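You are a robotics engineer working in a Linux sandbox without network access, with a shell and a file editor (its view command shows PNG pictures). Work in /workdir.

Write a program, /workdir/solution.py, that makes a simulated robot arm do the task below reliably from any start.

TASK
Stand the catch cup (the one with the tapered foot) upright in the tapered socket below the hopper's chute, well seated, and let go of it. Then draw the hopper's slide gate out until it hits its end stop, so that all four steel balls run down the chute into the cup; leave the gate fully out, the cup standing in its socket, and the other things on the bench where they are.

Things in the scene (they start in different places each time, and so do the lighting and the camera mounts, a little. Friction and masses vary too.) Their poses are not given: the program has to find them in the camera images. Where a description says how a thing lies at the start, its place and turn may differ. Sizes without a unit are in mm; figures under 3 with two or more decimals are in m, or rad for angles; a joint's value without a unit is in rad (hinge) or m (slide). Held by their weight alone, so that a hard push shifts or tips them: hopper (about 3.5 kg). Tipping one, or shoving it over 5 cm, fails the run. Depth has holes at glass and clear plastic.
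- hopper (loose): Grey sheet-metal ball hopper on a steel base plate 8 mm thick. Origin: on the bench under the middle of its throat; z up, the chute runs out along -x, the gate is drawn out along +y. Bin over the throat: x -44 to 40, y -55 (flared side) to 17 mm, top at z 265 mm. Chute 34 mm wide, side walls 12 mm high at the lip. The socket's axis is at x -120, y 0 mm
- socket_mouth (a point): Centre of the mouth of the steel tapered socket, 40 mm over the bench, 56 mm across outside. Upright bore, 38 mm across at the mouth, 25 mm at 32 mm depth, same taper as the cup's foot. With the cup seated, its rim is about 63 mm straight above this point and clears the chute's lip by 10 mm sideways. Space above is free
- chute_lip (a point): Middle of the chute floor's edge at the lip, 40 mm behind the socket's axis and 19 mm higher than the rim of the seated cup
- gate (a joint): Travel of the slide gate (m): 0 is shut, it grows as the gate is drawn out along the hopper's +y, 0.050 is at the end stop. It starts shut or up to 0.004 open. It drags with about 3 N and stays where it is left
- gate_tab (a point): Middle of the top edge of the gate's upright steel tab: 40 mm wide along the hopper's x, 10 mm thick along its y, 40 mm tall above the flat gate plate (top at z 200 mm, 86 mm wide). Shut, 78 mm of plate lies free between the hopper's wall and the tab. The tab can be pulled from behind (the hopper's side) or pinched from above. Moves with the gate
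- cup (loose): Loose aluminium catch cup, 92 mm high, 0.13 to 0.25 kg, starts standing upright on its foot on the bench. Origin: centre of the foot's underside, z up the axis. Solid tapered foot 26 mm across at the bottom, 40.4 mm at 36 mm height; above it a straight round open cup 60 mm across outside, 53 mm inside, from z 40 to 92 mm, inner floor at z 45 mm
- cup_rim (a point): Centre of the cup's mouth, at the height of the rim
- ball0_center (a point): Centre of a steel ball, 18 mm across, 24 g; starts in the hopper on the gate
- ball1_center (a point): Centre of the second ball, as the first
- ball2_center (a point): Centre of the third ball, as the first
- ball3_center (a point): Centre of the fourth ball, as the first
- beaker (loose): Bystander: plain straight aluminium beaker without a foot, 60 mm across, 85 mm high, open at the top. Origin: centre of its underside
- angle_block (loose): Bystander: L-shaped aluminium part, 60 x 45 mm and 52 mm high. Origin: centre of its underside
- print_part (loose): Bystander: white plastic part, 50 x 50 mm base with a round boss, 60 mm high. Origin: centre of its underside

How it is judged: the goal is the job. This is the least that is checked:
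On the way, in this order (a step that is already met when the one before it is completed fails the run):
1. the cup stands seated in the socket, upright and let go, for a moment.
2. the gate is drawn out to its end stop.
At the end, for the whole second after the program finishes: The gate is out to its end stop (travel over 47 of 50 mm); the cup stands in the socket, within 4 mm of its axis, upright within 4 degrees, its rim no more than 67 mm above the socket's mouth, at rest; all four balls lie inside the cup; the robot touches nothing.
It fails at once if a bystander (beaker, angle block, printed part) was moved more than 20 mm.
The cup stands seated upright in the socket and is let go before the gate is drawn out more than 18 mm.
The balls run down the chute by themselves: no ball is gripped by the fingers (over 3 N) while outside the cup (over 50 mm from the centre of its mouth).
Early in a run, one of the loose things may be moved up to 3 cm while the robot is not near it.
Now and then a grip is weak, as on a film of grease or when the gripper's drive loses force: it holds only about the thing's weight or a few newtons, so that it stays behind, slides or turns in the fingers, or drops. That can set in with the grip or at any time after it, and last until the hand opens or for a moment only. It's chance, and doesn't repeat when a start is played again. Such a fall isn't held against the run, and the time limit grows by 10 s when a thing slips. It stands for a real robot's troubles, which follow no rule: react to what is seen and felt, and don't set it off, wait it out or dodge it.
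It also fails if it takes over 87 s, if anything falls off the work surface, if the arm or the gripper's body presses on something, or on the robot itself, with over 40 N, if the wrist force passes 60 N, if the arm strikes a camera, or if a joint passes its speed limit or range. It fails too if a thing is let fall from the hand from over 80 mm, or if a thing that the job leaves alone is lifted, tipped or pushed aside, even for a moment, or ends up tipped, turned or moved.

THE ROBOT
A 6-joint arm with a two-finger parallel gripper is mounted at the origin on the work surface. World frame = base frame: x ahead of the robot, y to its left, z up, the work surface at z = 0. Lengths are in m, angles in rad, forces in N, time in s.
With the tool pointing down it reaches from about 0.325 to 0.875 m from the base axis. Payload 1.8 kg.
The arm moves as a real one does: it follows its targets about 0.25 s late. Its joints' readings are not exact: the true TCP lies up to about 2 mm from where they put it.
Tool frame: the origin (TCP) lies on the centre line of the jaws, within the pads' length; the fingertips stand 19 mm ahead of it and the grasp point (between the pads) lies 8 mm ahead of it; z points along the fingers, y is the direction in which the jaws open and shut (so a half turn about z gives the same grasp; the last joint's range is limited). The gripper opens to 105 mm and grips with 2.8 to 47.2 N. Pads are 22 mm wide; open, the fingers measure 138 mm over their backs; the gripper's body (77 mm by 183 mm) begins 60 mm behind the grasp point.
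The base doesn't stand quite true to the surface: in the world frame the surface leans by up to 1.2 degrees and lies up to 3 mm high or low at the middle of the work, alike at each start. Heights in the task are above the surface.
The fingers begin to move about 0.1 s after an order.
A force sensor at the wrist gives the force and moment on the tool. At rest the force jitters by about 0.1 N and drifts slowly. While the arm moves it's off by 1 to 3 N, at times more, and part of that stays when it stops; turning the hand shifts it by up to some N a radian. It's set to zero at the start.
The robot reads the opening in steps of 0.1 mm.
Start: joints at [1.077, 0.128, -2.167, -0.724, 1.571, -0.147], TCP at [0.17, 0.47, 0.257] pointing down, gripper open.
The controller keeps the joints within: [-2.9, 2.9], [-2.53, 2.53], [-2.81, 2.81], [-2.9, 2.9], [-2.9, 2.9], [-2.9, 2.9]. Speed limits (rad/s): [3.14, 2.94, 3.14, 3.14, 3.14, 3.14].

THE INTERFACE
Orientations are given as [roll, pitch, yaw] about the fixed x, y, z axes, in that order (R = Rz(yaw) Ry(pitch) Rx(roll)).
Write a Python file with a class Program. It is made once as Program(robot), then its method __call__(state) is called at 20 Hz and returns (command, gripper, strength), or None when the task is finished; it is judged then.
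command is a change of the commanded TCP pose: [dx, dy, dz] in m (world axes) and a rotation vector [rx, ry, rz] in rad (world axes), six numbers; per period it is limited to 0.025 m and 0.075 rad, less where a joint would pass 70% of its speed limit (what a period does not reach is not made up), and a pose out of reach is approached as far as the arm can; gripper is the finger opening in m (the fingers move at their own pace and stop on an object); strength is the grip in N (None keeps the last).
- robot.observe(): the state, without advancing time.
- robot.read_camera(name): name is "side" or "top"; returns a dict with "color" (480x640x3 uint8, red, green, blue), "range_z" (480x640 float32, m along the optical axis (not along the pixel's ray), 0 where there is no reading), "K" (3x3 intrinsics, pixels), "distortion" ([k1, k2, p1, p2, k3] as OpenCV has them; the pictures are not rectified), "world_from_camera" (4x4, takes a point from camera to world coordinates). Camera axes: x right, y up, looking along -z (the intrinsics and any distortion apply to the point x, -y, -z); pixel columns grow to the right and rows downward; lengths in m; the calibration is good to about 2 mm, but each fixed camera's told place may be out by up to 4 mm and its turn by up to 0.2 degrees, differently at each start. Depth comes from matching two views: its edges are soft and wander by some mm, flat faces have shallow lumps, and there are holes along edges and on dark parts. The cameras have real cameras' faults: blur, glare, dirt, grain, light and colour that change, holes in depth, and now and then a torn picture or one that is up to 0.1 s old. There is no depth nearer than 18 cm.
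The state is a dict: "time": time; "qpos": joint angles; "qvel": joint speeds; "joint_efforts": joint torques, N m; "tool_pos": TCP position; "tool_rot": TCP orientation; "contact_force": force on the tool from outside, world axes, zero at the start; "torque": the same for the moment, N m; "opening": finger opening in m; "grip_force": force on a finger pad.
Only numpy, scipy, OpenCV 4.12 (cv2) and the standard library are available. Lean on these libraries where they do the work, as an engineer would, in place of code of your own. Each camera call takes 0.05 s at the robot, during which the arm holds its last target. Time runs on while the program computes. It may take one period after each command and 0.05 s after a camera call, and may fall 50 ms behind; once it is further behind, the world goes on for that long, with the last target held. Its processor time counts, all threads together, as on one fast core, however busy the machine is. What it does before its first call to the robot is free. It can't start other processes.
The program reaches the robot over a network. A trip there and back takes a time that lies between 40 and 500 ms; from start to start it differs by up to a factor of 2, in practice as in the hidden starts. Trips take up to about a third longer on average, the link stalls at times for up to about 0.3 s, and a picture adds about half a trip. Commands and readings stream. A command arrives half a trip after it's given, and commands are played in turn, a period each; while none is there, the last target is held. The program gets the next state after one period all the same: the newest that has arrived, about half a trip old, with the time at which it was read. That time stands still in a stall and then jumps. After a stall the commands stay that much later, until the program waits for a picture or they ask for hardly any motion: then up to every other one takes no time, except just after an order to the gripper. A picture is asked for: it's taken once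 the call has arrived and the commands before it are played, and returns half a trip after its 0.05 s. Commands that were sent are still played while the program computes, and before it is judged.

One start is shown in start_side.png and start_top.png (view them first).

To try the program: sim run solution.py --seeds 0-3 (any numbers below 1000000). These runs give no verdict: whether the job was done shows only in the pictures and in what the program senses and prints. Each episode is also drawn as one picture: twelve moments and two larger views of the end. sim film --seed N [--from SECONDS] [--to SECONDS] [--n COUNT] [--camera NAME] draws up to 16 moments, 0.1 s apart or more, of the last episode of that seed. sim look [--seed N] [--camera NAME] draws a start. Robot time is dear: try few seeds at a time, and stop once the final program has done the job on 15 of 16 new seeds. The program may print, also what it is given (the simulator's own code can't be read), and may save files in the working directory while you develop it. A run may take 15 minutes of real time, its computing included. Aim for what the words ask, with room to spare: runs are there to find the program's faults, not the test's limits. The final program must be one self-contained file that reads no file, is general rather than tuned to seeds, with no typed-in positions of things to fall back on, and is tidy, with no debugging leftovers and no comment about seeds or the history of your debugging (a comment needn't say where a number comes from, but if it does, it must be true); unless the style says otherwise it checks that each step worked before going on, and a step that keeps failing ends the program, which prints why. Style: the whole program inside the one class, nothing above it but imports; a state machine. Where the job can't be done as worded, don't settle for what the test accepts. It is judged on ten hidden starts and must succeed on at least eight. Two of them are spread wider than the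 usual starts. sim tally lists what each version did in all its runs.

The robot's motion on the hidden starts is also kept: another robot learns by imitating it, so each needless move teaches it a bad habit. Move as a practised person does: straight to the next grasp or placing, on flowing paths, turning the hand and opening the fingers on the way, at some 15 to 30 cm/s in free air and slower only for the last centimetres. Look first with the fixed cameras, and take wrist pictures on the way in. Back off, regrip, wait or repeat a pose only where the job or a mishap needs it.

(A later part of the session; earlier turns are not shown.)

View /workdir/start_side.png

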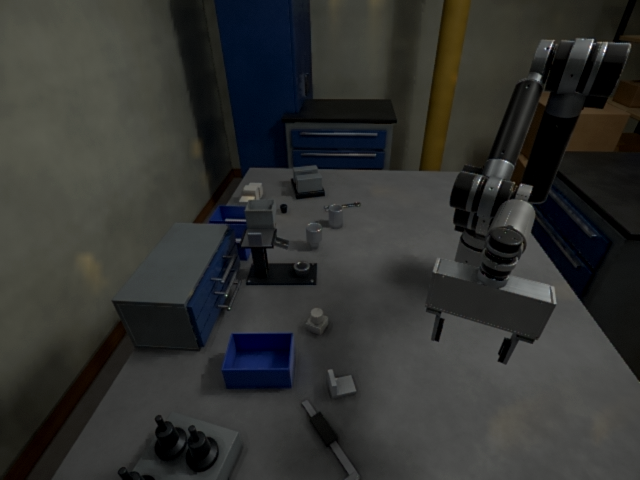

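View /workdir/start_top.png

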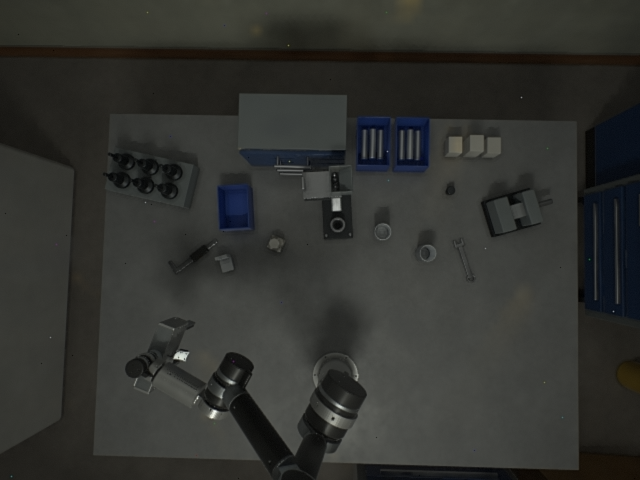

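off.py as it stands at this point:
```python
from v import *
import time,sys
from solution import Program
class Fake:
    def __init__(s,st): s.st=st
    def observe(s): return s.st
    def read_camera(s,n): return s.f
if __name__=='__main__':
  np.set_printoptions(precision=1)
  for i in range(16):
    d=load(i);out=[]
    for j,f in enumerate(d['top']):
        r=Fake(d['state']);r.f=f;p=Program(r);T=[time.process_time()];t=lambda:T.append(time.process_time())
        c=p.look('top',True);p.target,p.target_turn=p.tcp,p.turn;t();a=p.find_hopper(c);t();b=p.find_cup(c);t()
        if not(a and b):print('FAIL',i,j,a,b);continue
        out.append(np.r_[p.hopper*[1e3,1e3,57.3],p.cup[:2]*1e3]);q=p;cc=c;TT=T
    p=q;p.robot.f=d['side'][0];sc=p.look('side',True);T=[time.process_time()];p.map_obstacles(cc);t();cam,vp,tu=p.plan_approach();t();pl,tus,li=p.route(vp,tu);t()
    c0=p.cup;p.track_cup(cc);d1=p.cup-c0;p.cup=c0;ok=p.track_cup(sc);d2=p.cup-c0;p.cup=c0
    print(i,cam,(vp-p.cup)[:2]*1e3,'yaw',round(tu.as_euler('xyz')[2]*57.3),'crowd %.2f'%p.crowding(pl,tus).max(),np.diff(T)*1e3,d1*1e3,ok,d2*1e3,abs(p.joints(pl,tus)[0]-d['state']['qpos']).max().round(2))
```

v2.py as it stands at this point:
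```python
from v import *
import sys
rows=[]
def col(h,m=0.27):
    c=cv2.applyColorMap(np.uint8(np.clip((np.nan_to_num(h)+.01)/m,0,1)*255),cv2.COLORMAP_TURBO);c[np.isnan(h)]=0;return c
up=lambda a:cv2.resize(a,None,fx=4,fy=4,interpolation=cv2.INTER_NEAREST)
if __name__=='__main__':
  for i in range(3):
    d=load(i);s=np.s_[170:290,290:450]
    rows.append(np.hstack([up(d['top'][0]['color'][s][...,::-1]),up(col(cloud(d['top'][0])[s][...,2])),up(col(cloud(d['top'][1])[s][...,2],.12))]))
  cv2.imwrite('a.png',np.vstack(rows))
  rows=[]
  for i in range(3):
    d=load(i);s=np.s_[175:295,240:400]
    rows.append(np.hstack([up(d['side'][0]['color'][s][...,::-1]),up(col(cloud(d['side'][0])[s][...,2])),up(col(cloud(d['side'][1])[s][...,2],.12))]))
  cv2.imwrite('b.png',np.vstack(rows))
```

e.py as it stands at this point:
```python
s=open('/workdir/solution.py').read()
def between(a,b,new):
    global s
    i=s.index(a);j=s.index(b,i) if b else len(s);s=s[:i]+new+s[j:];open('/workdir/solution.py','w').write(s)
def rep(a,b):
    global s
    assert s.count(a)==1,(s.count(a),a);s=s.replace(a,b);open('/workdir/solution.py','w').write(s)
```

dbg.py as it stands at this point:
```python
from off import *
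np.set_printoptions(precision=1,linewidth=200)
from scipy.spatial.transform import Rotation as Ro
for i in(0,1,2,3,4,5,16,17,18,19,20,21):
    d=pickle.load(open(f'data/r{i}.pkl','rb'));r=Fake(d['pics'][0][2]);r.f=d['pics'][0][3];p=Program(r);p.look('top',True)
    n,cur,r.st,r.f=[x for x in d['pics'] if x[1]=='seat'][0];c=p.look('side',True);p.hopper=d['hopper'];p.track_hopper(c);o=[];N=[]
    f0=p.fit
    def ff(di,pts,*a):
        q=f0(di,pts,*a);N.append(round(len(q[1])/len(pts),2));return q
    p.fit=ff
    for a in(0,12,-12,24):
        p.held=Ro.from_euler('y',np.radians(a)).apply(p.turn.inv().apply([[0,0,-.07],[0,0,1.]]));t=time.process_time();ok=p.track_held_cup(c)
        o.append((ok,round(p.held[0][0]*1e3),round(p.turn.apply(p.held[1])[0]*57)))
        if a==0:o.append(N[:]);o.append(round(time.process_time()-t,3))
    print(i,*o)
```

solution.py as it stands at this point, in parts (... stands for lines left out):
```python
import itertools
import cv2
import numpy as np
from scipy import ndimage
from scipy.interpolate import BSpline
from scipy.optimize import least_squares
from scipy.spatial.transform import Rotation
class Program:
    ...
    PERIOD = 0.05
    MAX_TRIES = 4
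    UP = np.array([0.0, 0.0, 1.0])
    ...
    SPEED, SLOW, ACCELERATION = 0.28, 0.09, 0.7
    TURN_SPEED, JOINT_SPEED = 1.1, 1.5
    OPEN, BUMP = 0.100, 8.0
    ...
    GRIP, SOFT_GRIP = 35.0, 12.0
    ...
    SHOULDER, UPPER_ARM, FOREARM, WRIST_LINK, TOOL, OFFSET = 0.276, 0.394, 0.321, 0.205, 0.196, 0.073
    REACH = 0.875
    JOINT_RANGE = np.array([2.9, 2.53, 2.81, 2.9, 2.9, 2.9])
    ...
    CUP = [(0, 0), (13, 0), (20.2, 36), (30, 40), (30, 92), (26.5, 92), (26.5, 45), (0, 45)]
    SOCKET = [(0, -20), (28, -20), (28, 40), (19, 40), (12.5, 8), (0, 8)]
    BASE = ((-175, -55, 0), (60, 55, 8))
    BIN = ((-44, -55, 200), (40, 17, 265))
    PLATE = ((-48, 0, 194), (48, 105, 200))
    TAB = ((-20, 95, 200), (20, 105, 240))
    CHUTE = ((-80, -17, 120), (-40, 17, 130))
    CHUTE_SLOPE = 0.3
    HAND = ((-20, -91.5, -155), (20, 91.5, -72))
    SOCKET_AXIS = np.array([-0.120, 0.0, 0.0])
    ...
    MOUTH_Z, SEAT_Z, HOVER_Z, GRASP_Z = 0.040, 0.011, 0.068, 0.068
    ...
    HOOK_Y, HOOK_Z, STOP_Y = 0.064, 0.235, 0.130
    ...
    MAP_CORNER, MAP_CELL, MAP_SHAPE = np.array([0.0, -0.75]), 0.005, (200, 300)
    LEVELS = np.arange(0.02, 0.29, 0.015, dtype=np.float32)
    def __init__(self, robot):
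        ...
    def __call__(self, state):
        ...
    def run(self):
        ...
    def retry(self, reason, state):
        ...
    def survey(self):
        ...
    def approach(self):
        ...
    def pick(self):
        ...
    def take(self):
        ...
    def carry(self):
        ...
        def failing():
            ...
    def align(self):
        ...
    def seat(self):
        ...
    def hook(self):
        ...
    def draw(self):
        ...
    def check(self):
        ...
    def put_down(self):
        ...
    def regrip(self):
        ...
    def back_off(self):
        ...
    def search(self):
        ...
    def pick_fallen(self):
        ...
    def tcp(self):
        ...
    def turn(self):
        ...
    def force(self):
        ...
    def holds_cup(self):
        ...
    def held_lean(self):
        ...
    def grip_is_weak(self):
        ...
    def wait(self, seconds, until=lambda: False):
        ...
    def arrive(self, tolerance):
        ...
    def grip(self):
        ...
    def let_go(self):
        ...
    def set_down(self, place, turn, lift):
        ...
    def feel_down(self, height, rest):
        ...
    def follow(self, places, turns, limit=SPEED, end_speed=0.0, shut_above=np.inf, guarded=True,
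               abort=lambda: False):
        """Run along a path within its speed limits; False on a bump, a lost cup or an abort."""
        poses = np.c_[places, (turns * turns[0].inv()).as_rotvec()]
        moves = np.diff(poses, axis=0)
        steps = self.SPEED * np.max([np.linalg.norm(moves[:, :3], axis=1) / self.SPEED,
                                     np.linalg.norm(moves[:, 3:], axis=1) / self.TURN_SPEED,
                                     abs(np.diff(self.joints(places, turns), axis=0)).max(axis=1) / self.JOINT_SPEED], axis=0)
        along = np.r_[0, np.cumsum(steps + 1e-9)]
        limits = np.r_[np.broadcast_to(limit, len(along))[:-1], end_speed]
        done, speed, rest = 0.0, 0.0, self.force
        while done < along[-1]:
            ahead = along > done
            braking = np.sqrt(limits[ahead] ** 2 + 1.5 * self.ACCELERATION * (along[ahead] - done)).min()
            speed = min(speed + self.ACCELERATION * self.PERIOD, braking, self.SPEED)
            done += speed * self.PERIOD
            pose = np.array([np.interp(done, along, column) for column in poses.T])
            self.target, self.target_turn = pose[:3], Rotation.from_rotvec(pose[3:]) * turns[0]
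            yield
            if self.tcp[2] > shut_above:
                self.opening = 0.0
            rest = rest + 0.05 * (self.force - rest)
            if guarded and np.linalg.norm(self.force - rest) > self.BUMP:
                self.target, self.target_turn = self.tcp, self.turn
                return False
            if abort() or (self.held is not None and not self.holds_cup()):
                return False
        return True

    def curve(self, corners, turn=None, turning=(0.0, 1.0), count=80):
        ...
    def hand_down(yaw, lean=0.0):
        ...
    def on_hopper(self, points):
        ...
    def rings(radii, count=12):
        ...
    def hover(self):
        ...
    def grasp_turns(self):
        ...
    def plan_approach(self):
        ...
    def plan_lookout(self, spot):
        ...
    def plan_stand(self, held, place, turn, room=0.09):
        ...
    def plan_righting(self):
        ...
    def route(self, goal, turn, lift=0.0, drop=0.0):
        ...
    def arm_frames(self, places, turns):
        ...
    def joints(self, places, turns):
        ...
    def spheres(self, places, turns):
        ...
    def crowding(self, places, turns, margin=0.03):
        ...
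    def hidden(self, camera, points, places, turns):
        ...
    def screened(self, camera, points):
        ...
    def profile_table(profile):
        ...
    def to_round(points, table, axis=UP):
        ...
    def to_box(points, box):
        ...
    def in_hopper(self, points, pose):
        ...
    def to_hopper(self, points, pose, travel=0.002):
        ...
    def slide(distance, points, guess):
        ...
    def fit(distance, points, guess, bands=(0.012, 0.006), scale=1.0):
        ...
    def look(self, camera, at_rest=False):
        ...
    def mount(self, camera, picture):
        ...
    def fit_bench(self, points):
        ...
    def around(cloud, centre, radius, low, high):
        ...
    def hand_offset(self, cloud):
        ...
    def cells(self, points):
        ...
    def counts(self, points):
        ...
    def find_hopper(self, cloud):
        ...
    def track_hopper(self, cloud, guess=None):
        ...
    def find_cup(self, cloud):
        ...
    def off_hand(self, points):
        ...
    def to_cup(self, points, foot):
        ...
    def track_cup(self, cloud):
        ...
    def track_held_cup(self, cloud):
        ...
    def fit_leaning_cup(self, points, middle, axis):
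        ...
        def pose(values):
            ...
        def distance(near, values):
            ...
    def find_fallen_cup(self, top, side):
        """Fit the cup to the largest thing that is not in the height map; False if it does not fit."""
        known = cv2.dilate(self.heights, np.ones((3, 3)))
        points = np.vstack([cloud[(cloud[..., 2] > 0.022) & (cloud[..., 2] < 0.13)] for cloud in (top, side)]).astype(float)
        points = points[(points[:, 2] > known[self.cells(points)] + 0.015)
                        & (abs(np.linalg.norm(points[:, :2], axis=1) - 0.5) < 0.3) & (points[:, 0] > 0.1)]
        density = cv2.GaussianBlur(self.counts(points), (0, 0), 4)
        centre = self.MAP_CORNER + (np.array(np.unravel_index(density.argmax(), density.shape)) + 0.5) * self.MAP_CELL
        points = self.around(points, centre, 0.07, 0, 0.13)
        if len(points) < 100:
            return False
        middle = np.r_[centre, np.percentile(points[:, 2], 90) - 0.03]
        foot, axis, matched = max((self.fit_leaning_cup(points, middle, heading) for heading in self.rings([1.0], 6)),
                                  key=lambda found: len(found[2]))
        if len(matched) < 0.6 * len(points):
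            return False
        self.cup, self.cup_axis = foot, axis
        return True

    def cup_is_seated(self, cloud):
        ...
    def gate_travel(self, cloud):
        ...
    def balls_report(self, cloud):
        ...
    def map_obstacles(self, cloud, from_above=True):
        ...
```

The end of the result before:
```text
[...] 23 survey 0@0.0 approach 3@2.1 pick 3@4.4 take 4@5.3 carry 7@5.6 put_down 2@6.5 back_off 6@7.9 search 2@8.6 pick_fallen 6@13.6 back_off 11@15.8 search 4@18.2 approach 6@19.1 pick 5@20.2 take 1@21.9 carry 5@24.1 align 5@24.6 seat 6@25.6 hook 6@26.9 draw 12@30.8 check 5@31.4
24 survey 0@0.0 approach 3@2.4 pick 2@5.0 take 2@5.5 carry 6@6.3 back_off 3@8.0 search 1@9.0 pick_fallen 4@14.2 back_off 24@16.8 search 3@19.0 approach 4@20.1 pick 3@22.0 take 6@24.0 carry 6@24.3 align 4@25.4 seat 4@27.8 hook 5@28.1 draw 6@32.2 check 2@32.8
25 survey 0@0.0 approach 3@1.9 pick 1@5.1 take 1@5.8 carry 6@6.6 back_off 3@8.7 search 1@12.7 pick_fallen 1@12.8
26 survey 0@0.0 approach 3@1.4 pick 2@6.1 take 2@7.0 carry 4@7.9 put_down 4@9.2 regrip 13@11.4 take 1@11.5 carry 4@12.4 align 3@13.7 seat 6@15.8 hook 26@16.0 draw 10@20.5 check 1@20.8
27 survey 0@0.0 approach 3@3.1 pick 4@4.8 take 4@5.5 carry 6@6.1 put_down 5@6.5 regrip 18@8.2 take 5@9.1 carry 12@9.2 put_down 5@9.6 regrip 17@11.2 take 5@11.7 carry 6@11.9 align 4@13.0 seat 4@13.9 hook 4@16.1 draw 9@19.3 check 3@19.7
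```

```bash
cd /workdir; cat > dbg.py <<'E'
from off import *
from v2 import col
np.set_printoptions(precision=2,linewidth=200)
d=pickle.load(open(f'data/r25.pkl','rb'));r=Fake(d['pics'][0][2]);r.f=d['pics'][0][3];p=Program(r);c=p.look('top',True);p.find_hopper(c);p.find_cup(c);p.map_obstacles(c);r.f=d['pics'][1][3];p.look('side',True)
S=[x for x in d['pics'] if x[1]=='search'];_,_,r.st,r.f=S[0];t=p.look('top');_,_,r.st,r.f=S[1];s=p.look('side');print(p.find_fallen_cup(t,s));p.map_obstacles(t);p.opening=.085
c0=p.crowding
def cr(pl,tu,**k):
    v=c0(pl,tu,**k)
    if len(pl)==2:
        ce,ra=p.spheres(pl,tu);ab=np.maximum(ce[...,2:]-.015-p.LEVELS,0);room=np.sqrt((p.gaps[p.cells(ce)]**2+ab**2).min(-1))-ra;print(v,room.min(1)*1e3,room.argmin(1),p.joints(pl,tu)[0])
    return v
p.crowding=cr;print(p.plan_righting())
cv2.imwrite('a.png',np.hstack([cv2.resize(S[0][3]['color'][170:290,310:460],(750,600)),cv2.resize(col(p.heights[::-1,::-1],.15),(900,600))]))
E
python3 dbg.py
```

View /workdir/a.png

```text
True
[2.05 1.7 ] [-13.    -9.08] [1 0] [-0.79  0.77 -2.34 -1.52  1.75  1.48]
[2.05 1.7 ] [-13.    -9.08] [4 3] [-0.79  0.77 -2.34 -1.52  1.75 -1.66]
[2.05 1.58] [-13.    -7.69] [1 0] [-0.86  0.77 -2.34 -1.49  1.92  1.4 ]
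[2.05 1.58] [-13.    -7.69] [4 3] [-0.86  0.77 -2.34 -1.49  1.92 -1.74]
[2.05 1.21] [-13.  -3.] [1 0] [-0.93  0.78 -2.33 -1.41  2.09  1.32]
[2.05 1.21] [-13.  -3.] [4 3] [-0.93  0.78 -2.33 -1.41  2.09 -1.82]
[2.05 1.13] [-13.    -1.91] [1 0] [-0.98  0.78 -2.31 -1.29  2.25  1.21]
[2.05 1.13] [-13.    -1.91] [4 3] [-0.98  0.78 -2.31 -1.29  2.25 -1.93]
[1.86 1.44] [-10.96  -5.98] [6 1] [-1.03  0.77 -2.27 -1.1   2.39  1.08]
[1.86 1.44] [-10.96  -5.98] [14  4] [-1.03  0.77 -2.27 -1.1   2.39 -2.06]
None
```

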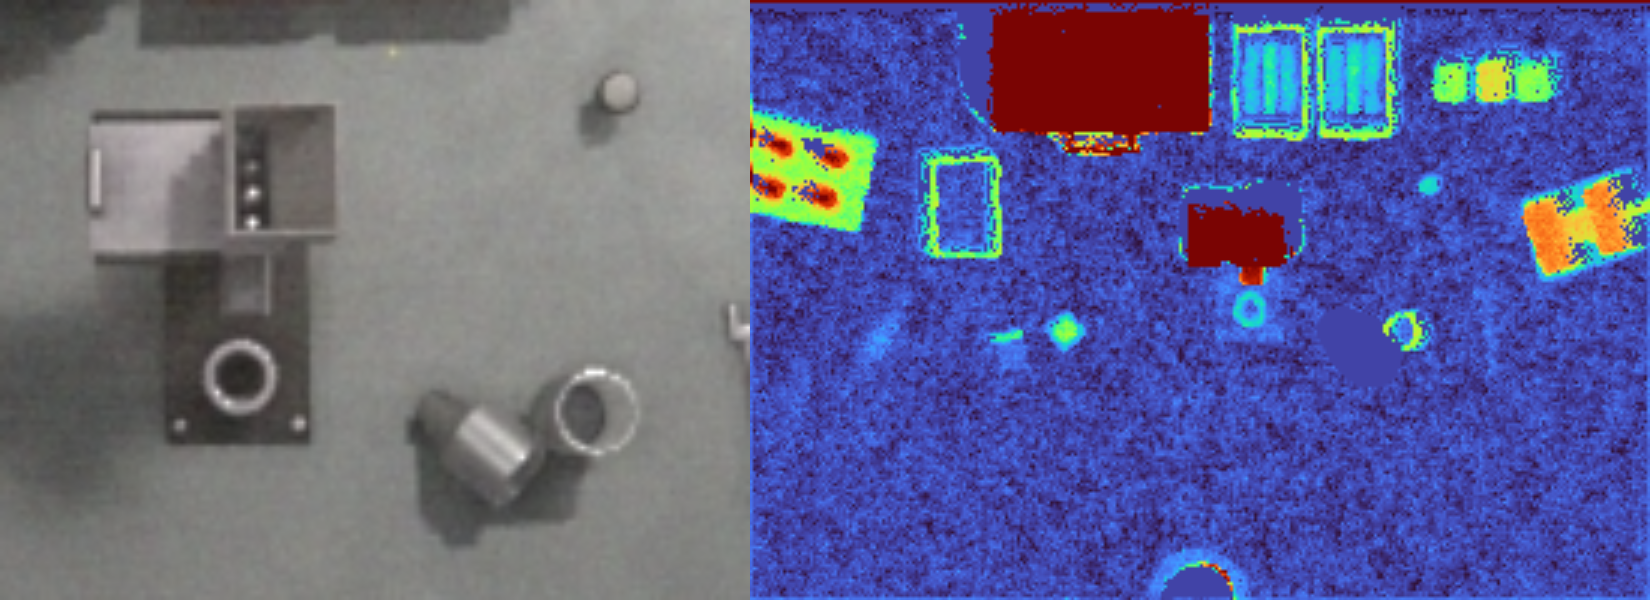

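```bash
cd /workdir; python3 - <<'E'
from e import *
rep("key=lambda found: len(found[2]))","key=lambda found: len(found[2]) * (found[1][2] > -0.3))")
rep('''            rest = rest + 0.05 * (self.force - rest)
''','''            # The resting force follows the sensor's drift, and any preload until the arm has set off.
            rest = rest + (1.0 if self.state["time"] < start + 0.5 else 0.05) * (self.force - rest)
''')
rep("done, speed, rest = 0.0, 0.0, self.force",'done, speed, rest, start = 0.0, 0.0, self.force, self.state["time"]')
E
cat > bc.py <<'E'
from off import *
for i in sys.argv[1:]:
    d=pickle.load(open(f'data/r{i}.pkl','rb'));r=Fake(d['pics'][0][2]);r.f=d['pics'][0][3];p=Program(r);c=p.look('top',True);p.find_cup(c);p.find_hopper(c)
    e=p.around(c,p.cup,.02,.03,.11)[:,2].mean();o=[]
    for x in d['pics']:
        if x[0]=='top' and x[1] in('check','inspect'):
            r.f=x[3];c=p.look('top');z=p.around(c,d['hopper'] if x[1]=='check' else p.hopper,.02,.04,.11)[:,2];o.append(round(z.mean()*1e3-11,1) if len(z)>40 else None)
    print(i,'empty %.1f'%(e*1e3),*o)
E
python3 bc.py 0 1 2 3 5 16 17 18 20 22 24 26 27; cat solution.py; awk 'length>120{print FILENAME":"FNR": "length}' solution.py
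```

```text
0 empty 45.2 54.1
1 empty 47.2 50.8
2 empty 46.6 50.2
3 empty 47.8 51.9
5 empty 47.0 53.2
16 empty 45.2 53.9
17 empty 45.9 53.4
18 empty 47.4 50.2
20 empty 48.2 50.9
22 empty 44.0 51.2
24 empty 45.8 53.4
26 empty 46.0 51.6
27 empty 45.8 53.6
import itertools

import cv2
import numpy as np
from scipy import ndimage
from scipy.interpolate import BSpline
from scipy.optimize import least_squares
from scipy.spatial.transform import Rotation


class Program:
    """Seats the catch cup in the hopper's socket, then draws the slide gate out.

    A state machine: each state is a generator that moves the target pose, yields once per
    control period and returns the next state. Poses are in the bench frame (the world frame
    levelled to the work surface), in m and rad; the shape tables are in mm.
    """

    PERIOD = 0.05
    MAX_TRIES = 4
    UP = np.array([0.0, 0.0, 1.0])

    # Motion
    SPEED, SLOW, ACCELERATION = 0.28, 0.09, 0.7
    TURN_SPEED, JOINT_SPEED = 1.1, 1.5
    OPEN, BUMP = 0.100, 8.0

    # Grip in N: the soft one lets the cup slide in the fingers if it jams as it is set down
    GRIP, SOFT_GRIP = 35.0, 12.0

    # Arm: shoulder height, link lengths, and the wrist's offset to the left of the arm's plane
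    SHOULDER, UPPER_ARM, FOREARM, WRIST_LINK, TOOL, OFFSET = 0.276, 0.394, 0.321, 0.205, 0.196, 0.073
    REACH = 0.875
    JOINT_RANGE = np.array([2.9, 2.53, 2.81, 2.9, 2.9, 2.9])

    # Shapes: profiles (radius, z) of round things and boxes (low corner, high corner)
    CUP = [(0, 0), (13, 0), (20.2, 36), (30, 40), (30, 92), (26.5, 92), (26.5, 45), (0, 45)]
    SOCKET = [(0, -20), (28, -20), (28, 40), (19, 40), (12.5, 8), (0, 8)]
    BASE = ((-175, -55, 0), (60, 55, 8))
    BIN = ((-44, -55, 200), (40, 17, 265))
    PLATE = ((-48, 0, 194), (48, 105, 200))
    TAB = ((-20, 95, 200), (20, 105, 240))
    CHUTE = ((-80, -17, 120), (-40, 17, 130))
    CHUTE_SLOPE = 0.3
    HAND = ((-20, -91.5, -155), (20, 91.5, -72))
    SOCKET_AXIS = np.array([-0.120, 0.0, 0.0])

    # Heights of the cup's foot, and of the TCP above that foot in a grasp
    MOUTH_Z, SEAT_Z, HOVER_Z, GRASP_Z = 0.040, 0.011, 0.068, 0.068

    # The TCP in the hopper's frame as the shut fingers draw the gate from behind its tab
    HOOK_Y, HOOK_Z, STOP_Y = 0.064, 0.235, 0.130

    # Map of the heights of the things on the bench
    MAP_CORNER, MAP_CELL, MAP_SHAPE = np.array([0.0, -0.75]), 0.005, (200, 300)
    LEVELS = np.arange(0.02, 0.29, 0.015, dtype=np.float32)

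    def __init__(self, robot):
        self.cup_table = self.profile_table(self.CUP)
        self.socket_table = self.profile_table(self.SOCKET)
        self.robot = robot
        self.bench = (Rotation.identity(), np.zeros(3))
        self.eye, self.rays = {}, {}
        self.heights = np.zeros(self.MAP_SHAPE)
        self.gaps = None
        self.hopper = None
        self.cup, self.cup_axis = None, self.UP
        self.held = None
        self.opening, self.strength = 0.105, self.GRIP
        self.failures = {}
        self.state = robot.observe()
        self.target, self.target_turn = self.tcp, self.turn
        self.sent = (self.target, self.target_turn)
        self.machine = self.run()

    def __call__(self, state):
        self.state = state
        try:
            next(self.machine)
        except StopIteration:
            return None
        lean, origin = self.bench
        place, turn = lean.apply(self.target) + origin, lean * self.target_turn
        step, spin = place - self.sent[0], (turn * self.sent[1].inv()).as_rotvec()
        share = 1 / max(1, np.linalg.norm(step) / 0.02, np.linalg.norm(spin) / 0.07)
        self.sent = (self.sent[0] + share * step, Rotation.from_rotvec(share * spin) * self.sent[1])
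        return share * np.r_[step, spin], self.opening, self.strength

    # ------------------------------------------------------------------ states

    def run(self):
        state = self.survey
        while state:
            state = yield from state()

    def retry(self, reason, state):
        """The state that deals with a failed step, or None if it has failed too often."""
        self.failures[reason] = self.failures.get(reason, 0) + 1
        if self.failures[reason] >= self.MAX_TRIES:
            print(f"Giving up: {reason}.")
            return None
        print(f"Trying again: {reason}.")
        return state

    def survey(self):
        """Find the bench, the hopper, the cup and the obstacles."""
        yield
        cloud = self.look("top", at_rest=True)
        if not self.find_hopper(cloud):
            return self.retry("the hopper is not to be seen", self.survey)
        if not self.find_cup(cloud):
            return self.retry("the cup is not to be seen", self.survey)
        self.map_obstacles(cloud)
        from_above = self.hopper
        if self.track_hopper(self.look("side", at_rest=True)):
            # The side camera is the less exact across the bench, so it meets the top one half way.
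            self.eye["side"][:2] += (from_above - self.hopper)[:2] / 2
        return self.approach

    def approach(self):
        """Bring the hand close to the cup and look again, since things may have been moved."""
        self.opening = self.OPEN
        camera, viewpoint, turn = self.plan_approach()
        if not (yield from self.follow(*self.route(viewpoint, turn), end_speed=0.06)):
            return self.retry("the hand bumped into something", self.back_off)
        cloud = self.look(camera)
        if not (self.track_cup(cloud) or self.track_cup(self.look(camera))):
            return self.retry("the cup is no longer where it was", self.back_off)
        self.track_hopper(cloud)
        self.map_obstacles(cloud, from_above=camera == "top")
        return self.pick

    def pick(self):
        """Lower the open fingers round the standing cup."""
        turns, costs = self.grasp_turns()
        route = self.route(self.cup + self.GRASP_Z * self.UP, turns[int(costs.argmin())], drop=0.045)
        if not (yield from self.follow(*route)):
            return self.retry("the hand bumped into something", self.back_off)
        return self.take

    def take(self):
        """Grip the standing cup."""
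        if not (yield from self.grip()):
            return self.retry("the fingers missed the cup", self.back_off)
        return self.retry("the grip is weak", self.regrip) if self.grip_is_weak() else self.carry

    def carry(self):
        """Take the cup to just above the socket."""
        goal, turn = self.hover()

        def failing():
            return self.grip_is_weak() and np.linalg.norm(self.target - goal) > 0.07

        if not (yield from self.follow(*self.route(goal, turn, lift=0.045), abort=failing)):
            return self.retry("the cup slipped or bumped on the way", self.put_down)
        return self.align

    def align(self):
        """Measure hand, cup and socket in one picture, so that the camera's errors cancel."""
        yield from self.arrive(0.004)
        cloud = self.look("side", at_rest=True)
        if not self.holds_cup():
            return self.retry("the cup slipped out of the fingers", self.back_off)
        if not (self.track_hopper(cloud) and self.track_held_cup(cloud)):
            return self.retry("cup and socket are hard to see", self.align)
        tilt = np.arccos(min(self.target_turn.apply(self.held[1])[2], 1))
        if tilt > 0.1:
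            return self.retry("the cup turned in the fingers", self.put_down)
        return self.seat

    def seat(self):
        """Bring the foot over the socket and feel it down into the taper."""
        goal = self.on_hopper(self.SOCKET_AXIS + self.SEAT_Z * self.UP) - self.target_turn.apply(self.held[0])
        entry, rest = goal + (self.MOUTH_Z - self.SEAT_Z + 0.006) * self.UP, self.force
        way = [self.target, entry + 0.018 * self.UP, entry + 0.008 * self.UP, entry]
        if (yield from self.follow(*self.curve(way), limit=0.07, end_speed=0.04)):
            yield from self.feel_down(goal[2], rest)
        if self.tcp[2] < goal[2] + 0.015:
            return self.hook
        if not self.holds_cup():
            return self.retry("the cup slipped out of the fingers", self.back_off)
        self.target = self.tcp
        yield from self.follow(*self.curve([self.target, self.target + 0.02 * self.UP, self.hover()[0]]), guarded=False)
        return self.retry("the foot did not enter the socket", self.put_down)

    def hook(self):
        """Let go, put the shut fingers behind the gate's tab, and check that the cup is seated."""
        yield from self.let_go()
        self.cup, self.cup_axis = self.on_hopper(self.SOCKET_AXIS + self.SEAT_Z * self.UP), self.UP
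        way = np.array([(-0.12, 0, 0.17), (-0.11, self.HOOK_Y - 0.006, 0.26), (-0.03, self.HOOK_Y - 0.006, 0.245),
                        (0, self.HOOK_Y, self.HOOK_Z)])
        path = self.curve([self.target, self.target + 0.04 * self.UP, *self.on_hopper(way)], self.hand_down(self.hopper[2]))
        if not (yield from self.follow(*path, shut_above=0.135)):
            return self.retry("the hand bumped into something", self.back_off)
        if not any(self.cup_is_seated(self.look("side")) for _ in range(3)):
            return self.retry("the cup is not seated", self.back_off)
        return self.draw

    def draw(self):
        """Draw the gate out, slowly at the last, until the pull rises above the gate's drag."""
        yield from self.arrive(0.004)
        out = self.hand_down(self.hopper[2]).apply([0, -1, 0])
        rest, drags, speed, stopped = self.force, [], 0.0, 0
        while stopped < 2:
            left, arm_left = self.STOP_Y - self.in_hopper(np.array([self.target, self.tcp]), self.hopper)[:, 1]
            pull = (rest - self.force) @ out
            if left < -0.011 or pull > self.BUMP:
                break
            if 0.006 < arm_left < 0.03:
                drags.append(pull)
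            at_stop = arm_left < 0.006 and pull > (np.median(drags) if len(drags) > 5 else 3.0) + 1.8
            stopped = stopped + 1 if at_stop else 0
            speed = min(speed + 0.02, np.clip(4 * (left - 0.001), 0.008, 0.06))
            self.target = self.target + out * speed * self.PERIOD * (not at_stop)
            yield
        free = self.tcp - 0.012 * out
        yield from self.follow(*self.curve([self.target, free, free + 0.05 * self.UP]))
        return self.check

    def check(self):
        """See that the gate is out, the cup still seated and the balls in it."""
        yield from self.arrive(0.01)
        for _ in range(3):
            cloud = self.look("side")
            gate_out, seated = self.gate_travel(cloud) > 0.046, self.cup_is_seated(cloud)
            if gate_out and seated:
                print(f"The gate is out and the cup is seated; {self.balls_report(self.look('top'))}.")
                return None
        if not seated:
            print("Giving up: the cup left its seat after the gate was opened.")
            return None
        behind = self.on_hopper(np.array([0, self.HOOK_Y + self.gate_travel(cloud), self.HOOK_Z]))
        again = self.retry("the gate is not at its end stop", self.draw)
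        if again:
            yield from self.follow(*self.curve([self.target, behind + 0.05 * self.UP, behind]))
        return again

    def put_down(self):
        """After a mishap: if the cup is still held, stand it on the nearest free place."""
        if not self.holds_cup():
            return self.back_off
        _, place, turn = self.plan_stand(self.held, self.target, self.target_turn, room=0.05)
        if not (yield from self.set_down(place, turn, lift=0.0)):
            return self.back_off
        return self.regrip if -0.05 < self.held_lean() < 0.38 else self.back_off

    def regrip(self):
        """Open the fingers and bring them back to the right depth round the standing cup."""
        yield from self.let_go()
        yield from self.follow(*self.curve([self.target, self.cup + self.GRASP_Z * self.UP]), limit=self.SLOW)
        return self.take

    def back_off(self):
        """Let go and move the hand to where the top camera sees the place of the mishap."""
        spot = self.tcp * [1, 1, 0]
        yield from self.let_go()
        yield from self.follow(*self.route(*self.plan_lookout(spot), lift=0.045), guarded=False)
        yield from self.arrive(0.003)
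        return self.search

    def search(self):
        """Find the cup again, standing or fallen."""
        yield from self.wait(0.2)
        cloud = self.look("top")
        self.track_hopper(cloud)
        if self.find_cup(cloud):
            self.map_obstacles(cloud)
            return self.approach
        for _ in range(12):
            before = self.cup
            if not self.find_fallen_cup(cloud, self.look("side")):
                break
            if np.linalg.norm(self.cup - before) < 0.006:
                self.map_obstacles(cloud)
                return self.pick_fallen
            cloud = self.look("top")
        return self.retry("the cup is not to be seen at rest", self.back_off)

    def pick_fallen(self):
        """Grip the fallen cup at a slant, turn it upright and stand it on the bench."""
        self.opening = 0.085
        plan = self.plan_righting()
        if plan is None:
            return self.retry("the fallen cup lies where the hand cannot get at it", self.search)
        place, turn, stand = plan
        if not (yield from self.follow(*self.route(place, turn, drop=0.05))):
            return self.retry("the hand bumped into something", self.back_off)
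        if not (yield from self.grip()):
            return self.retry("the fingers missed the cup", self.back_off)
        yield from self.set_down(*stand, lift=0.045)
        return self.retry("the cup had fallen over", self.back_off)

    # ------------------------------------------------------------------ readings

    @property
    def tcp(self):
        lean, origin = self.bench
        return lean.inv().apply(self.state["tool_pos"] - origin)

    @property
    def turn(self):
        return self.bench[0].inv() * Rotation.from_euler("xyz", self.state["tool_rot"])

    @property
    def force(self):
        return self.bench[0].inv().apply(np.array(self.state["contact_force"]))

    def holds_cup(self):
        return 0.054 < self.state["opening"] < 0.063

    def held_lean(self):
        """How far the hand leans back from the held cup's axis."""
        return np.arctan2(self.held[1][0], -self.held[1][2])

    def grip_is_weak(self):
        return self.state["grip_force"] < 0.6 * self.strength

    # ------------------------------------------------------------------ motion

    def wait(self, seconds, until=lambda: False):
        """Hold the target until a condition is met; False if the time runs out first."""
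        for _ in range(round(seconds / self.PERIOD)):
            if until():
                return True
            yield
        return False

    def arrive(self, tolerance):
        yield from self.wait(1.0, lambda: np.linalg.norm(self.tcp - self.target) < tolerance)
< truncated lines 343-663 >
...lace."""
        picture = self.robot.read_camera(camera)
        self.state = self.robot.observe()
        depth = picture["range_z"]
        if camera not in self.eye:
            self.mount(camera, picture)
        cloud = self.rays[camera] * np.where(depth > 0, depth, np.nan)[..., None] + np.float32(self.eye[camera])
        if at_rest:
            error = self.hand_offset(cloud)
            self.eye[camera][:2] -= error[:2]
            cloud[..., :2] -= np.float32(error[:2])
            if camera == "top":
                self.bench = (self.bench[0], self.bench[1] - error[2] * self.UP)
                self.target = self.target + error[2] * self.UP
        return cloud

    def mount(self, camera, picture):
        """Level a camera's rays to the bench that it sees; the top camera sets the bench frame."""
        depth, pose = picture["range_z"], np.array(picture["world_from_camera"])
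        pixels = np.indices(depth.shape, np.float32)[::-1].reshape(2, -1).T
        flat = cv2.undistortPoints(pixels[:, None].copy(), np.array(picture["K"]), np.array(picture["distortion"]))[:, 0]
        rays = (np.c_[flat, np.ones(len(flat))] * [1, -1, -1]) @ pose[:3, :3].T
        lean, origin = self.fit_bench((rays * depth.reshape(-1, 1))[::7] + pose[:3, 3])
        self.rays[camera] = np.float32(rays @ lean.as_matrix()).reshape(*depth.shape, 3)
        self.eye[camera] = lean.inv().apply(pose[:3, 3] - origin)
        if camera == "top":
            self.bench = (lean, origin)
            self.target, self.target_turn = lean.inv().apply(self.target - origin), lean.inv() * self.target_turn

    def fit_bench(self, points):
        """The work surface's lean and origin in the world frame."""
        reach = np.linalg.norm(points[:, :2], axis=1)
        points = points[(abs(points[:, 2]) < 0.03) & (points[:, 0] > 0.2) & (reach < 0.8)]
        terms, flat = np.c_[points[:, :2], np.ones(len(points))], slice(None)
        for band in (0.012, 0.007, 0.005, 0.005):
            plane = np.linalg.lstsq(terms[flat], points[flat, 2], rcond=None)[0]
            flat = abs(terms @ plane - points[:, 2]) < band
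        return Rotation.from_rotvec([plane[1], -plane[0], 0]), plane[2] * self.UP

    @staticmethod
    def around(cloud, centre, radius, low, high):
        """The points within an upright cylinder."""
        points = cloud[(cloud[..., 2] > low) & (cloud[..., 2] < high) & (abs(cloud[..., 0] - centre[0]) < radius)]
        return points[np.linalg.norm(points[:, :2] - centre[:2], axis=1) < radius].astype(float)

    def hand_offset(self, cloud):
        """How far from its known place the gripper's body shows; zero if it is hard to see."""
        tcp, frame = self.tcp, self.turn.as_matrix()
        points = self.around(cloud, tcp, 0.12, tcp[2] + 0.06, tcp[2] + 0.165) - tcp
        offset, matched = self.fit(lambda near, shift: self.to_box((near - shift) @ frame, self.HAND),
                                   points[::1 + len(points) // 1500], np.zeros(3), (0.015, 0.005))
        return offset if len(matched) > 250 and np.linalg.norm(offset) < 0.015 else np.zeros(3)

    def cells(self, points):
        """Map indices of points."""
        index = np.clip((points[..., :2] - self.MAP_CORNER) // self.MAP_CELL, 0, np.array(self.MAP_SHAPE) - 1).astype(int)
        return index[..., 0], index[..., 1]

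    def counts(self, points):
        """A map of the number of points in each cell."""
        counts = np.zeros(self.MAP_SHAPE, np.float32)
        np.add.at(counts, self.cells(points), 1)
        return counts

    def find_hopper(self, cloud):
        """Look for the hopper's top, bin and gate plate, among the things of its height."""
        points = cloud[(cloud[..., 2] > 0.19) & (cloud[..., 2] < 0.275)]
        labels, count = ndimage.label(cv2.blur(self.counts(points), (3, 3)) > 0.7)
        owners = labels[self.cells(points)]
        for label in range(1, count + 1):
            top = points[owners == label]
            if len(top) < 400:
                continue
            centre, sides, angle = cv2.minAreaRect(top[:, :2].copy())
            if not (0.12 < max(sides) < 0.2 and 0.07 < min(sides) < 0.125):
                continue
            yaw = np.radians(angle - 90 * (sides[0] > sides[1]))
            if np.cov(top[:, :2] @ [-np.sin(yaw), np.cos(yaw)], top[:, 2])[0, 1] > 0:
                yaw -= np.copysign(np.pi, yaw)
            socket = Rotation.from_euler("z", yaw).apply(self.SOCKET_AXIS - [0, 0.025, 0])[:2] + centre
            if self.track_hopper(cloud, np.r_[socket, yaw]):
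                return True
        return False

    def track_hopper(self, cloud, guess=None):
        """Fit the hopper within some centimetres of its last pose; False if too little shows."""
        guess = self.hopper if guess is None else guess
        points = self.around(cloud, guess, 0.25, 0.018, 0.275)
        points = points[self.to_hopper(points, guess) < 0.04]
        in_hand = self.turn.inv().apply(points - self.tcp)
        points = points[(self.to_box(in_hand, self.HAND) > 0.015) & (np.linalg.norm(in_hand, axis=1) > 0.075)]
        if len(points) < 600:
            return False
        guess = self.slide(self.to_hopper, points[::len(points) // 200], guess)
        values, matched = self.fit(lambda near, values: self.to_hopper(near, values[:3], values[3]),
                                   points, np.r_[guess, 0.002], scale=[1, 1, 10, 1])
        if len(matched) < 500 or (matched[:, 2] < 0.05).sum() < 30:
            return False
        self.hopper = values[:3]
        return True

    def find_cup(self, cloud):
        """Look for the standing cup, away from known things: a ring wall round a raised floor."""
        points = self.around(cloud, np.zeros(2), self.REACH, 0.03, 0.105)
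        radius = np.hypot(*np.mgrid[-10:11, -10:11]) * self.MAP_CELL
        disc, ring, outside = radius < 0.018, abs(radius - 0.027) < 0.007, abs(radius - 0.044) < 0.006
        floor = cv2.filter2D(self.counts(points[abs(points[:, 2] - 0.05) < 0.012]), -1, 1.0 * disc - outside)
        wall = cv2.filter2D(self.counts(points[points[:, 2] > 0.06]), -1, 1.0 * ring - 0.5 * disc - outside)
        score = np.maximum(floor, 0) * np.maximum(wall, 0) * (cv2.blur(self.heights, (9, 9)) < 0.04)
        for _ in range(5):
            cell = np.unravel_index(score.argmax(), score.shape)
            cv2.circle(score, (int(cell[1]), int(cell[0])), 6, 0, -1)
            centre = self.MAP_CORNER + (np.array(cell) + 0.5) * self.MAP_CELL
            centre, rim = self.fit(lambda near, xy: np.linalg.norm(near[:, :2] - xy, axis=1) - 0.027,
                                   self.around(points, centre, 0.042, 0.058, 0.105), centre)
            inner = self.around(cloud, centre, 0.014, -0.02, 0.105)[:, 2]
            sectors = np.unique(np.arctan2(*(rim[:, :2] - centre).T) // (np.pi / 6))
            clutter = len(self.around(cloud, centre, 0.052, 0.03, 0.18)) - len(self.around(points, centre, 0.038, 0.03, 0.105))
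            if len(sectors) < 7 or len(inner) < 10 or clutter > 80:
                continue
            raised = np.median(inner) - 0.046
            if -0.008 < raised < 0.018 and np.percentile(rim[:, 2], 80) > np.median(inner) + 0.016:
                self.cup, self.cup_axis = np.r_[centre, raised if raised > 0.006 else 0], self.UP
                return True
        return False

    def off_hand(self, points):
        """The points that do not lie on the fingers or the gripper's body."""
        x, y, z = self.turn.inv().apply(points - self.tcp).reshape(-1, 3).T
        fingers = (abs(x) < 0.015) & (abs(y) > self.state["opening"] / 2 - 0.006) & (z < 0.024)
        return points[~fingers & (z > -0.045)]

    def to_cup(self, points, foot):
        return self.to_round(points - foot, self.cup_table)

    def track_cup(self, cloud):
        """Fit the standing cup within some centimetres of its last place; False if too little shows."""
        points = self.around(cloud, self.cup, 0.068, self.cup[2] + 0.036, self.cup[2] + 0.098)
        if len(points) < 60:
            return False
        centre, matched = self.fit(lambda near, xy: self.to_cup(near, np.r_[xy, self.cup[2]]), points,
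                                   self.slide(self.to_cup, points, self.cup)[:2])
        if len(matched) < max(60, 0.5 * len(self.around(points, centre, 0.04, 0, 0.12))):
            return False
        self.cup = np.r_[centre, self.cup[2]]
        return True

    def track_held_cup(self, cloud):
        """Fit the cup between the jaws; False if too little of it shows. Its depth and lean are
        known better from the grasp than from a picture, unless it has clearly slid or turned."""
        points = self.off_hand(self.around(cloud, self.tcp, 0.075, self.MOUTH_Z + 0.008, self.tcp[2] + 0.03))
        points = self.turn.inv().apply(points[self.to_hopper(points, self.hopper) > 0.006] - self.tcp)
        points = points[abs(points[:, 1]) < 0.036]
        foot, axis = self.held
        fits = []
        for angle in np.radians([0, -12, 12, -24, 24, -40, 40, -60, 60]):
            swing = Rotation.from_euler("y", angle)
            leaning = swing.apply(axis)
            (x, z), matched = self.fit(lambda near, xz: self.to_round(near - [xz[0], 0, xz[1]], self.cup_table, leaning),
                                       points, swing.apply(foot)[::2], (0.025, 0.006))
            fits.append((len(matched) * (0.85 if angle else 1.0), x, z, leaning))
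            if fits[0][0] > 0.75 * len(points):
                break
        score, x, z, leaning = max(fits, key=lambda found: found[0])
        if score < max(40, 0.4 * len(points)):
            return False
        self.held = np.array([(x, 0, z if abs(z - foot[2]) > 0.008 else foot[2]), leaning])
        return True

    def fit_leaning_cup(self, points, middle, axis):
        """Fit the cup in any attitude; gives its foot, its axis and the points on it."""
        across = np.linalg.svd(axis[None])[2][1:]

        def pose(values):
            leaning = axis + values[3:] @ across
            leaning /= np.linalg.norm(leaning)
            return values[:3] - 0.055 * leaning, leaning

        def distance(near, values):
            foot, leaning = pose(values)
            return self.to_round(near - foot, self.cup_table, leaning)

        values, matched = self.fit(distance, points, np.r_[middle, 0, 0], (0.02, 0.006), [1, 1, 1, 30, 30])
        return *pose(values), matched

    def find_fallen_cup(self, top, side):
        """Fit the cup to the largest thing that is not in the height map; False if it does not fit."""
        known = cv2.dilate(self.heights, np.ones((3, 3)))
        points = np.vstack([cloud[(cloud[..., 2] > 0.022) & (cloud[..., 2] < 0.13)] for cloud in (top, side)]).astype(float)
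        points = points[(points[:, 2] > known[self.cells(points)] + 0.015)
                        & (abs(np.linalg.norm(points[:, :2], axis=1) - 0.5) < 0.3) & (points[:, 0] > 0.1)]
        density = cv2.GaussianBlur(self.counts(points), (0, 0), 4)
        centre = self.MAP_CORNER + (np.array(np.unravel_index(density.argmax(), density.shape)) + 0.5) * self.MAP_CELL
        points = self.around(points, centre, 0.07, 0, 0.13)
        if len(points) < 100:
            return False
        middle = np.r_[centre, np.percentile(points[:, 2], 90) - 0.03]
        foot, axis, matched = max((self.fit_leaning_cup(points, middle, heading) for heading in self.rings([1.0], 6)),
                                  key=lambda found: len(found[2]) * (found[1][2] > -0.3))
        if len(matched) < 0.6 * len(points):
            return False
        self.cup, self.cup_axis = foot, axis
        return True

    def cup_is_seated(self, cloud):
        """Does the cup show where it stands when seated?"""
        points = self.around(cloud, self.cup, 0.04, self.MOUTH_Z + 0.006, 0.118)
        foot, matched = self.fit(self.to_cup, points, self.cup)
        return len(matched) > max(60, 0.6 * len(points)) and np.linalg.norm(foot - self.cup) < 0.008

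    def gate_travel(self, cloud):
        """The gate's travel, from the gap between the faces of bin and tab; 0 if they do not show."""
        x, y, _ = self.in_hopper(self.around(cloud, self.hopper, 0.25, 0.208, 0.234), self.hopper).T
        wall, tab = y[(abs(x) < 0.035) & (abs(y - 0.017) < 0.015)], y[(abs(x) < 0.016) & (abs(y - 0.13) < 0.04)]
        if min(len(wall), len(tab)) < 8:
            return 0.0
        return np.median(tab) - np.median(wall) - (self.TAB[1][1] - self.BIN[1][1]) / 1000

    def balls_report(self, cloud):
        """What the top camera shows of the balls; it is too coarse to count them."""
        inside = self.around(cloud, self.cup, 0.02, 0.04, 0.11)[:, 2]
        if len(inside) < 40:
            return "the arm hides the inside of the cup"
        return "balls lie in it" if inside.mean() > self.SEAT_Z + 0.049 else "but no balls show in it"

    def map_obstacles(self, cloud, from_above=True):
        """Update the height map with all that shows but arm and cup, and the gaps at each level.
        Only a view from above can show that a place has become free."""
        tcp = self.tcp
        raised = cloud[..., 2] > max(tcp[2] - 0.05, 0.105)
        flat = cloud[raised][:, :2]
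        share = np.clip(flat @ tcp[:2] / (tcp[:2] @ tcp[:2]), 0, 1)
        arm = np.zeros(raised.shape, np.uint8)
        arm[raised] = np.linalg.norm(flat - np.outer(share, tcp[:2]), axis=1) < 0.15
        points = cloud[(cv2.dilate(arm, np.ones((7, 7))) == 0) & (abs(cloud[..., 2] - 0.135) < 0.155)]
        seen = np.full(self.MAP_SHAPE, -1, np.float32)
        np.maximum.at(seen, self.cells(points), points[:, 2])
        self.heights = np.where(seen > (-1 if from_above else self.heights), seen, self.heights)
        grid = np.dstack([*(np.indices(self.MAP_SHAPE) + 0.5) * self.MAP_CELL, self.heights]) + [*self.MAP_CORNER, 0]
        blur = np.where(self.heights < 0.055, 0.025, 0.013)
        for along, radius in ((0.015, 0.017), (0.055, 0.03), (0.08, 0.03)):
            self.heights[np.linalg.norm((grid - self.cup - along * self.cup_axis)[..., :2], axis=-1) < radius + blur] = 0
        heights, local = self.heights.copy(), self.in_hopper(grid, self.hopper)[..., :2] * 1000
        for low, high in (self.BIN, self.PLATE, self.TAB, self.CHUTE):
            under = ((local > low[:2]) & (local < high[:2])).all(axis=-1)
            heights[under] = np.maximum(heights[under], high[2] / 1000)
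        self.gaps = self.MAP_CELL * np.dstack([
            np.minimum(cv2.distanceTransform(np.uint8(heights < level), cv2.DIST_L2, 5), 100) for level in self.LEVELS])
solution.py:192: 124
solution.py:378: 126
solution.py:476: 129
solution.py:494: 129
solution.py:511: 123
solution.py:523: 122
solution.py:560: 127
solution.py:574: 123
solution.py:670: 121
solution.py:705: 122
solution.py:767: 127
solution.py:808: 121
solution.py:838: 124
solution.py:891: 121
```

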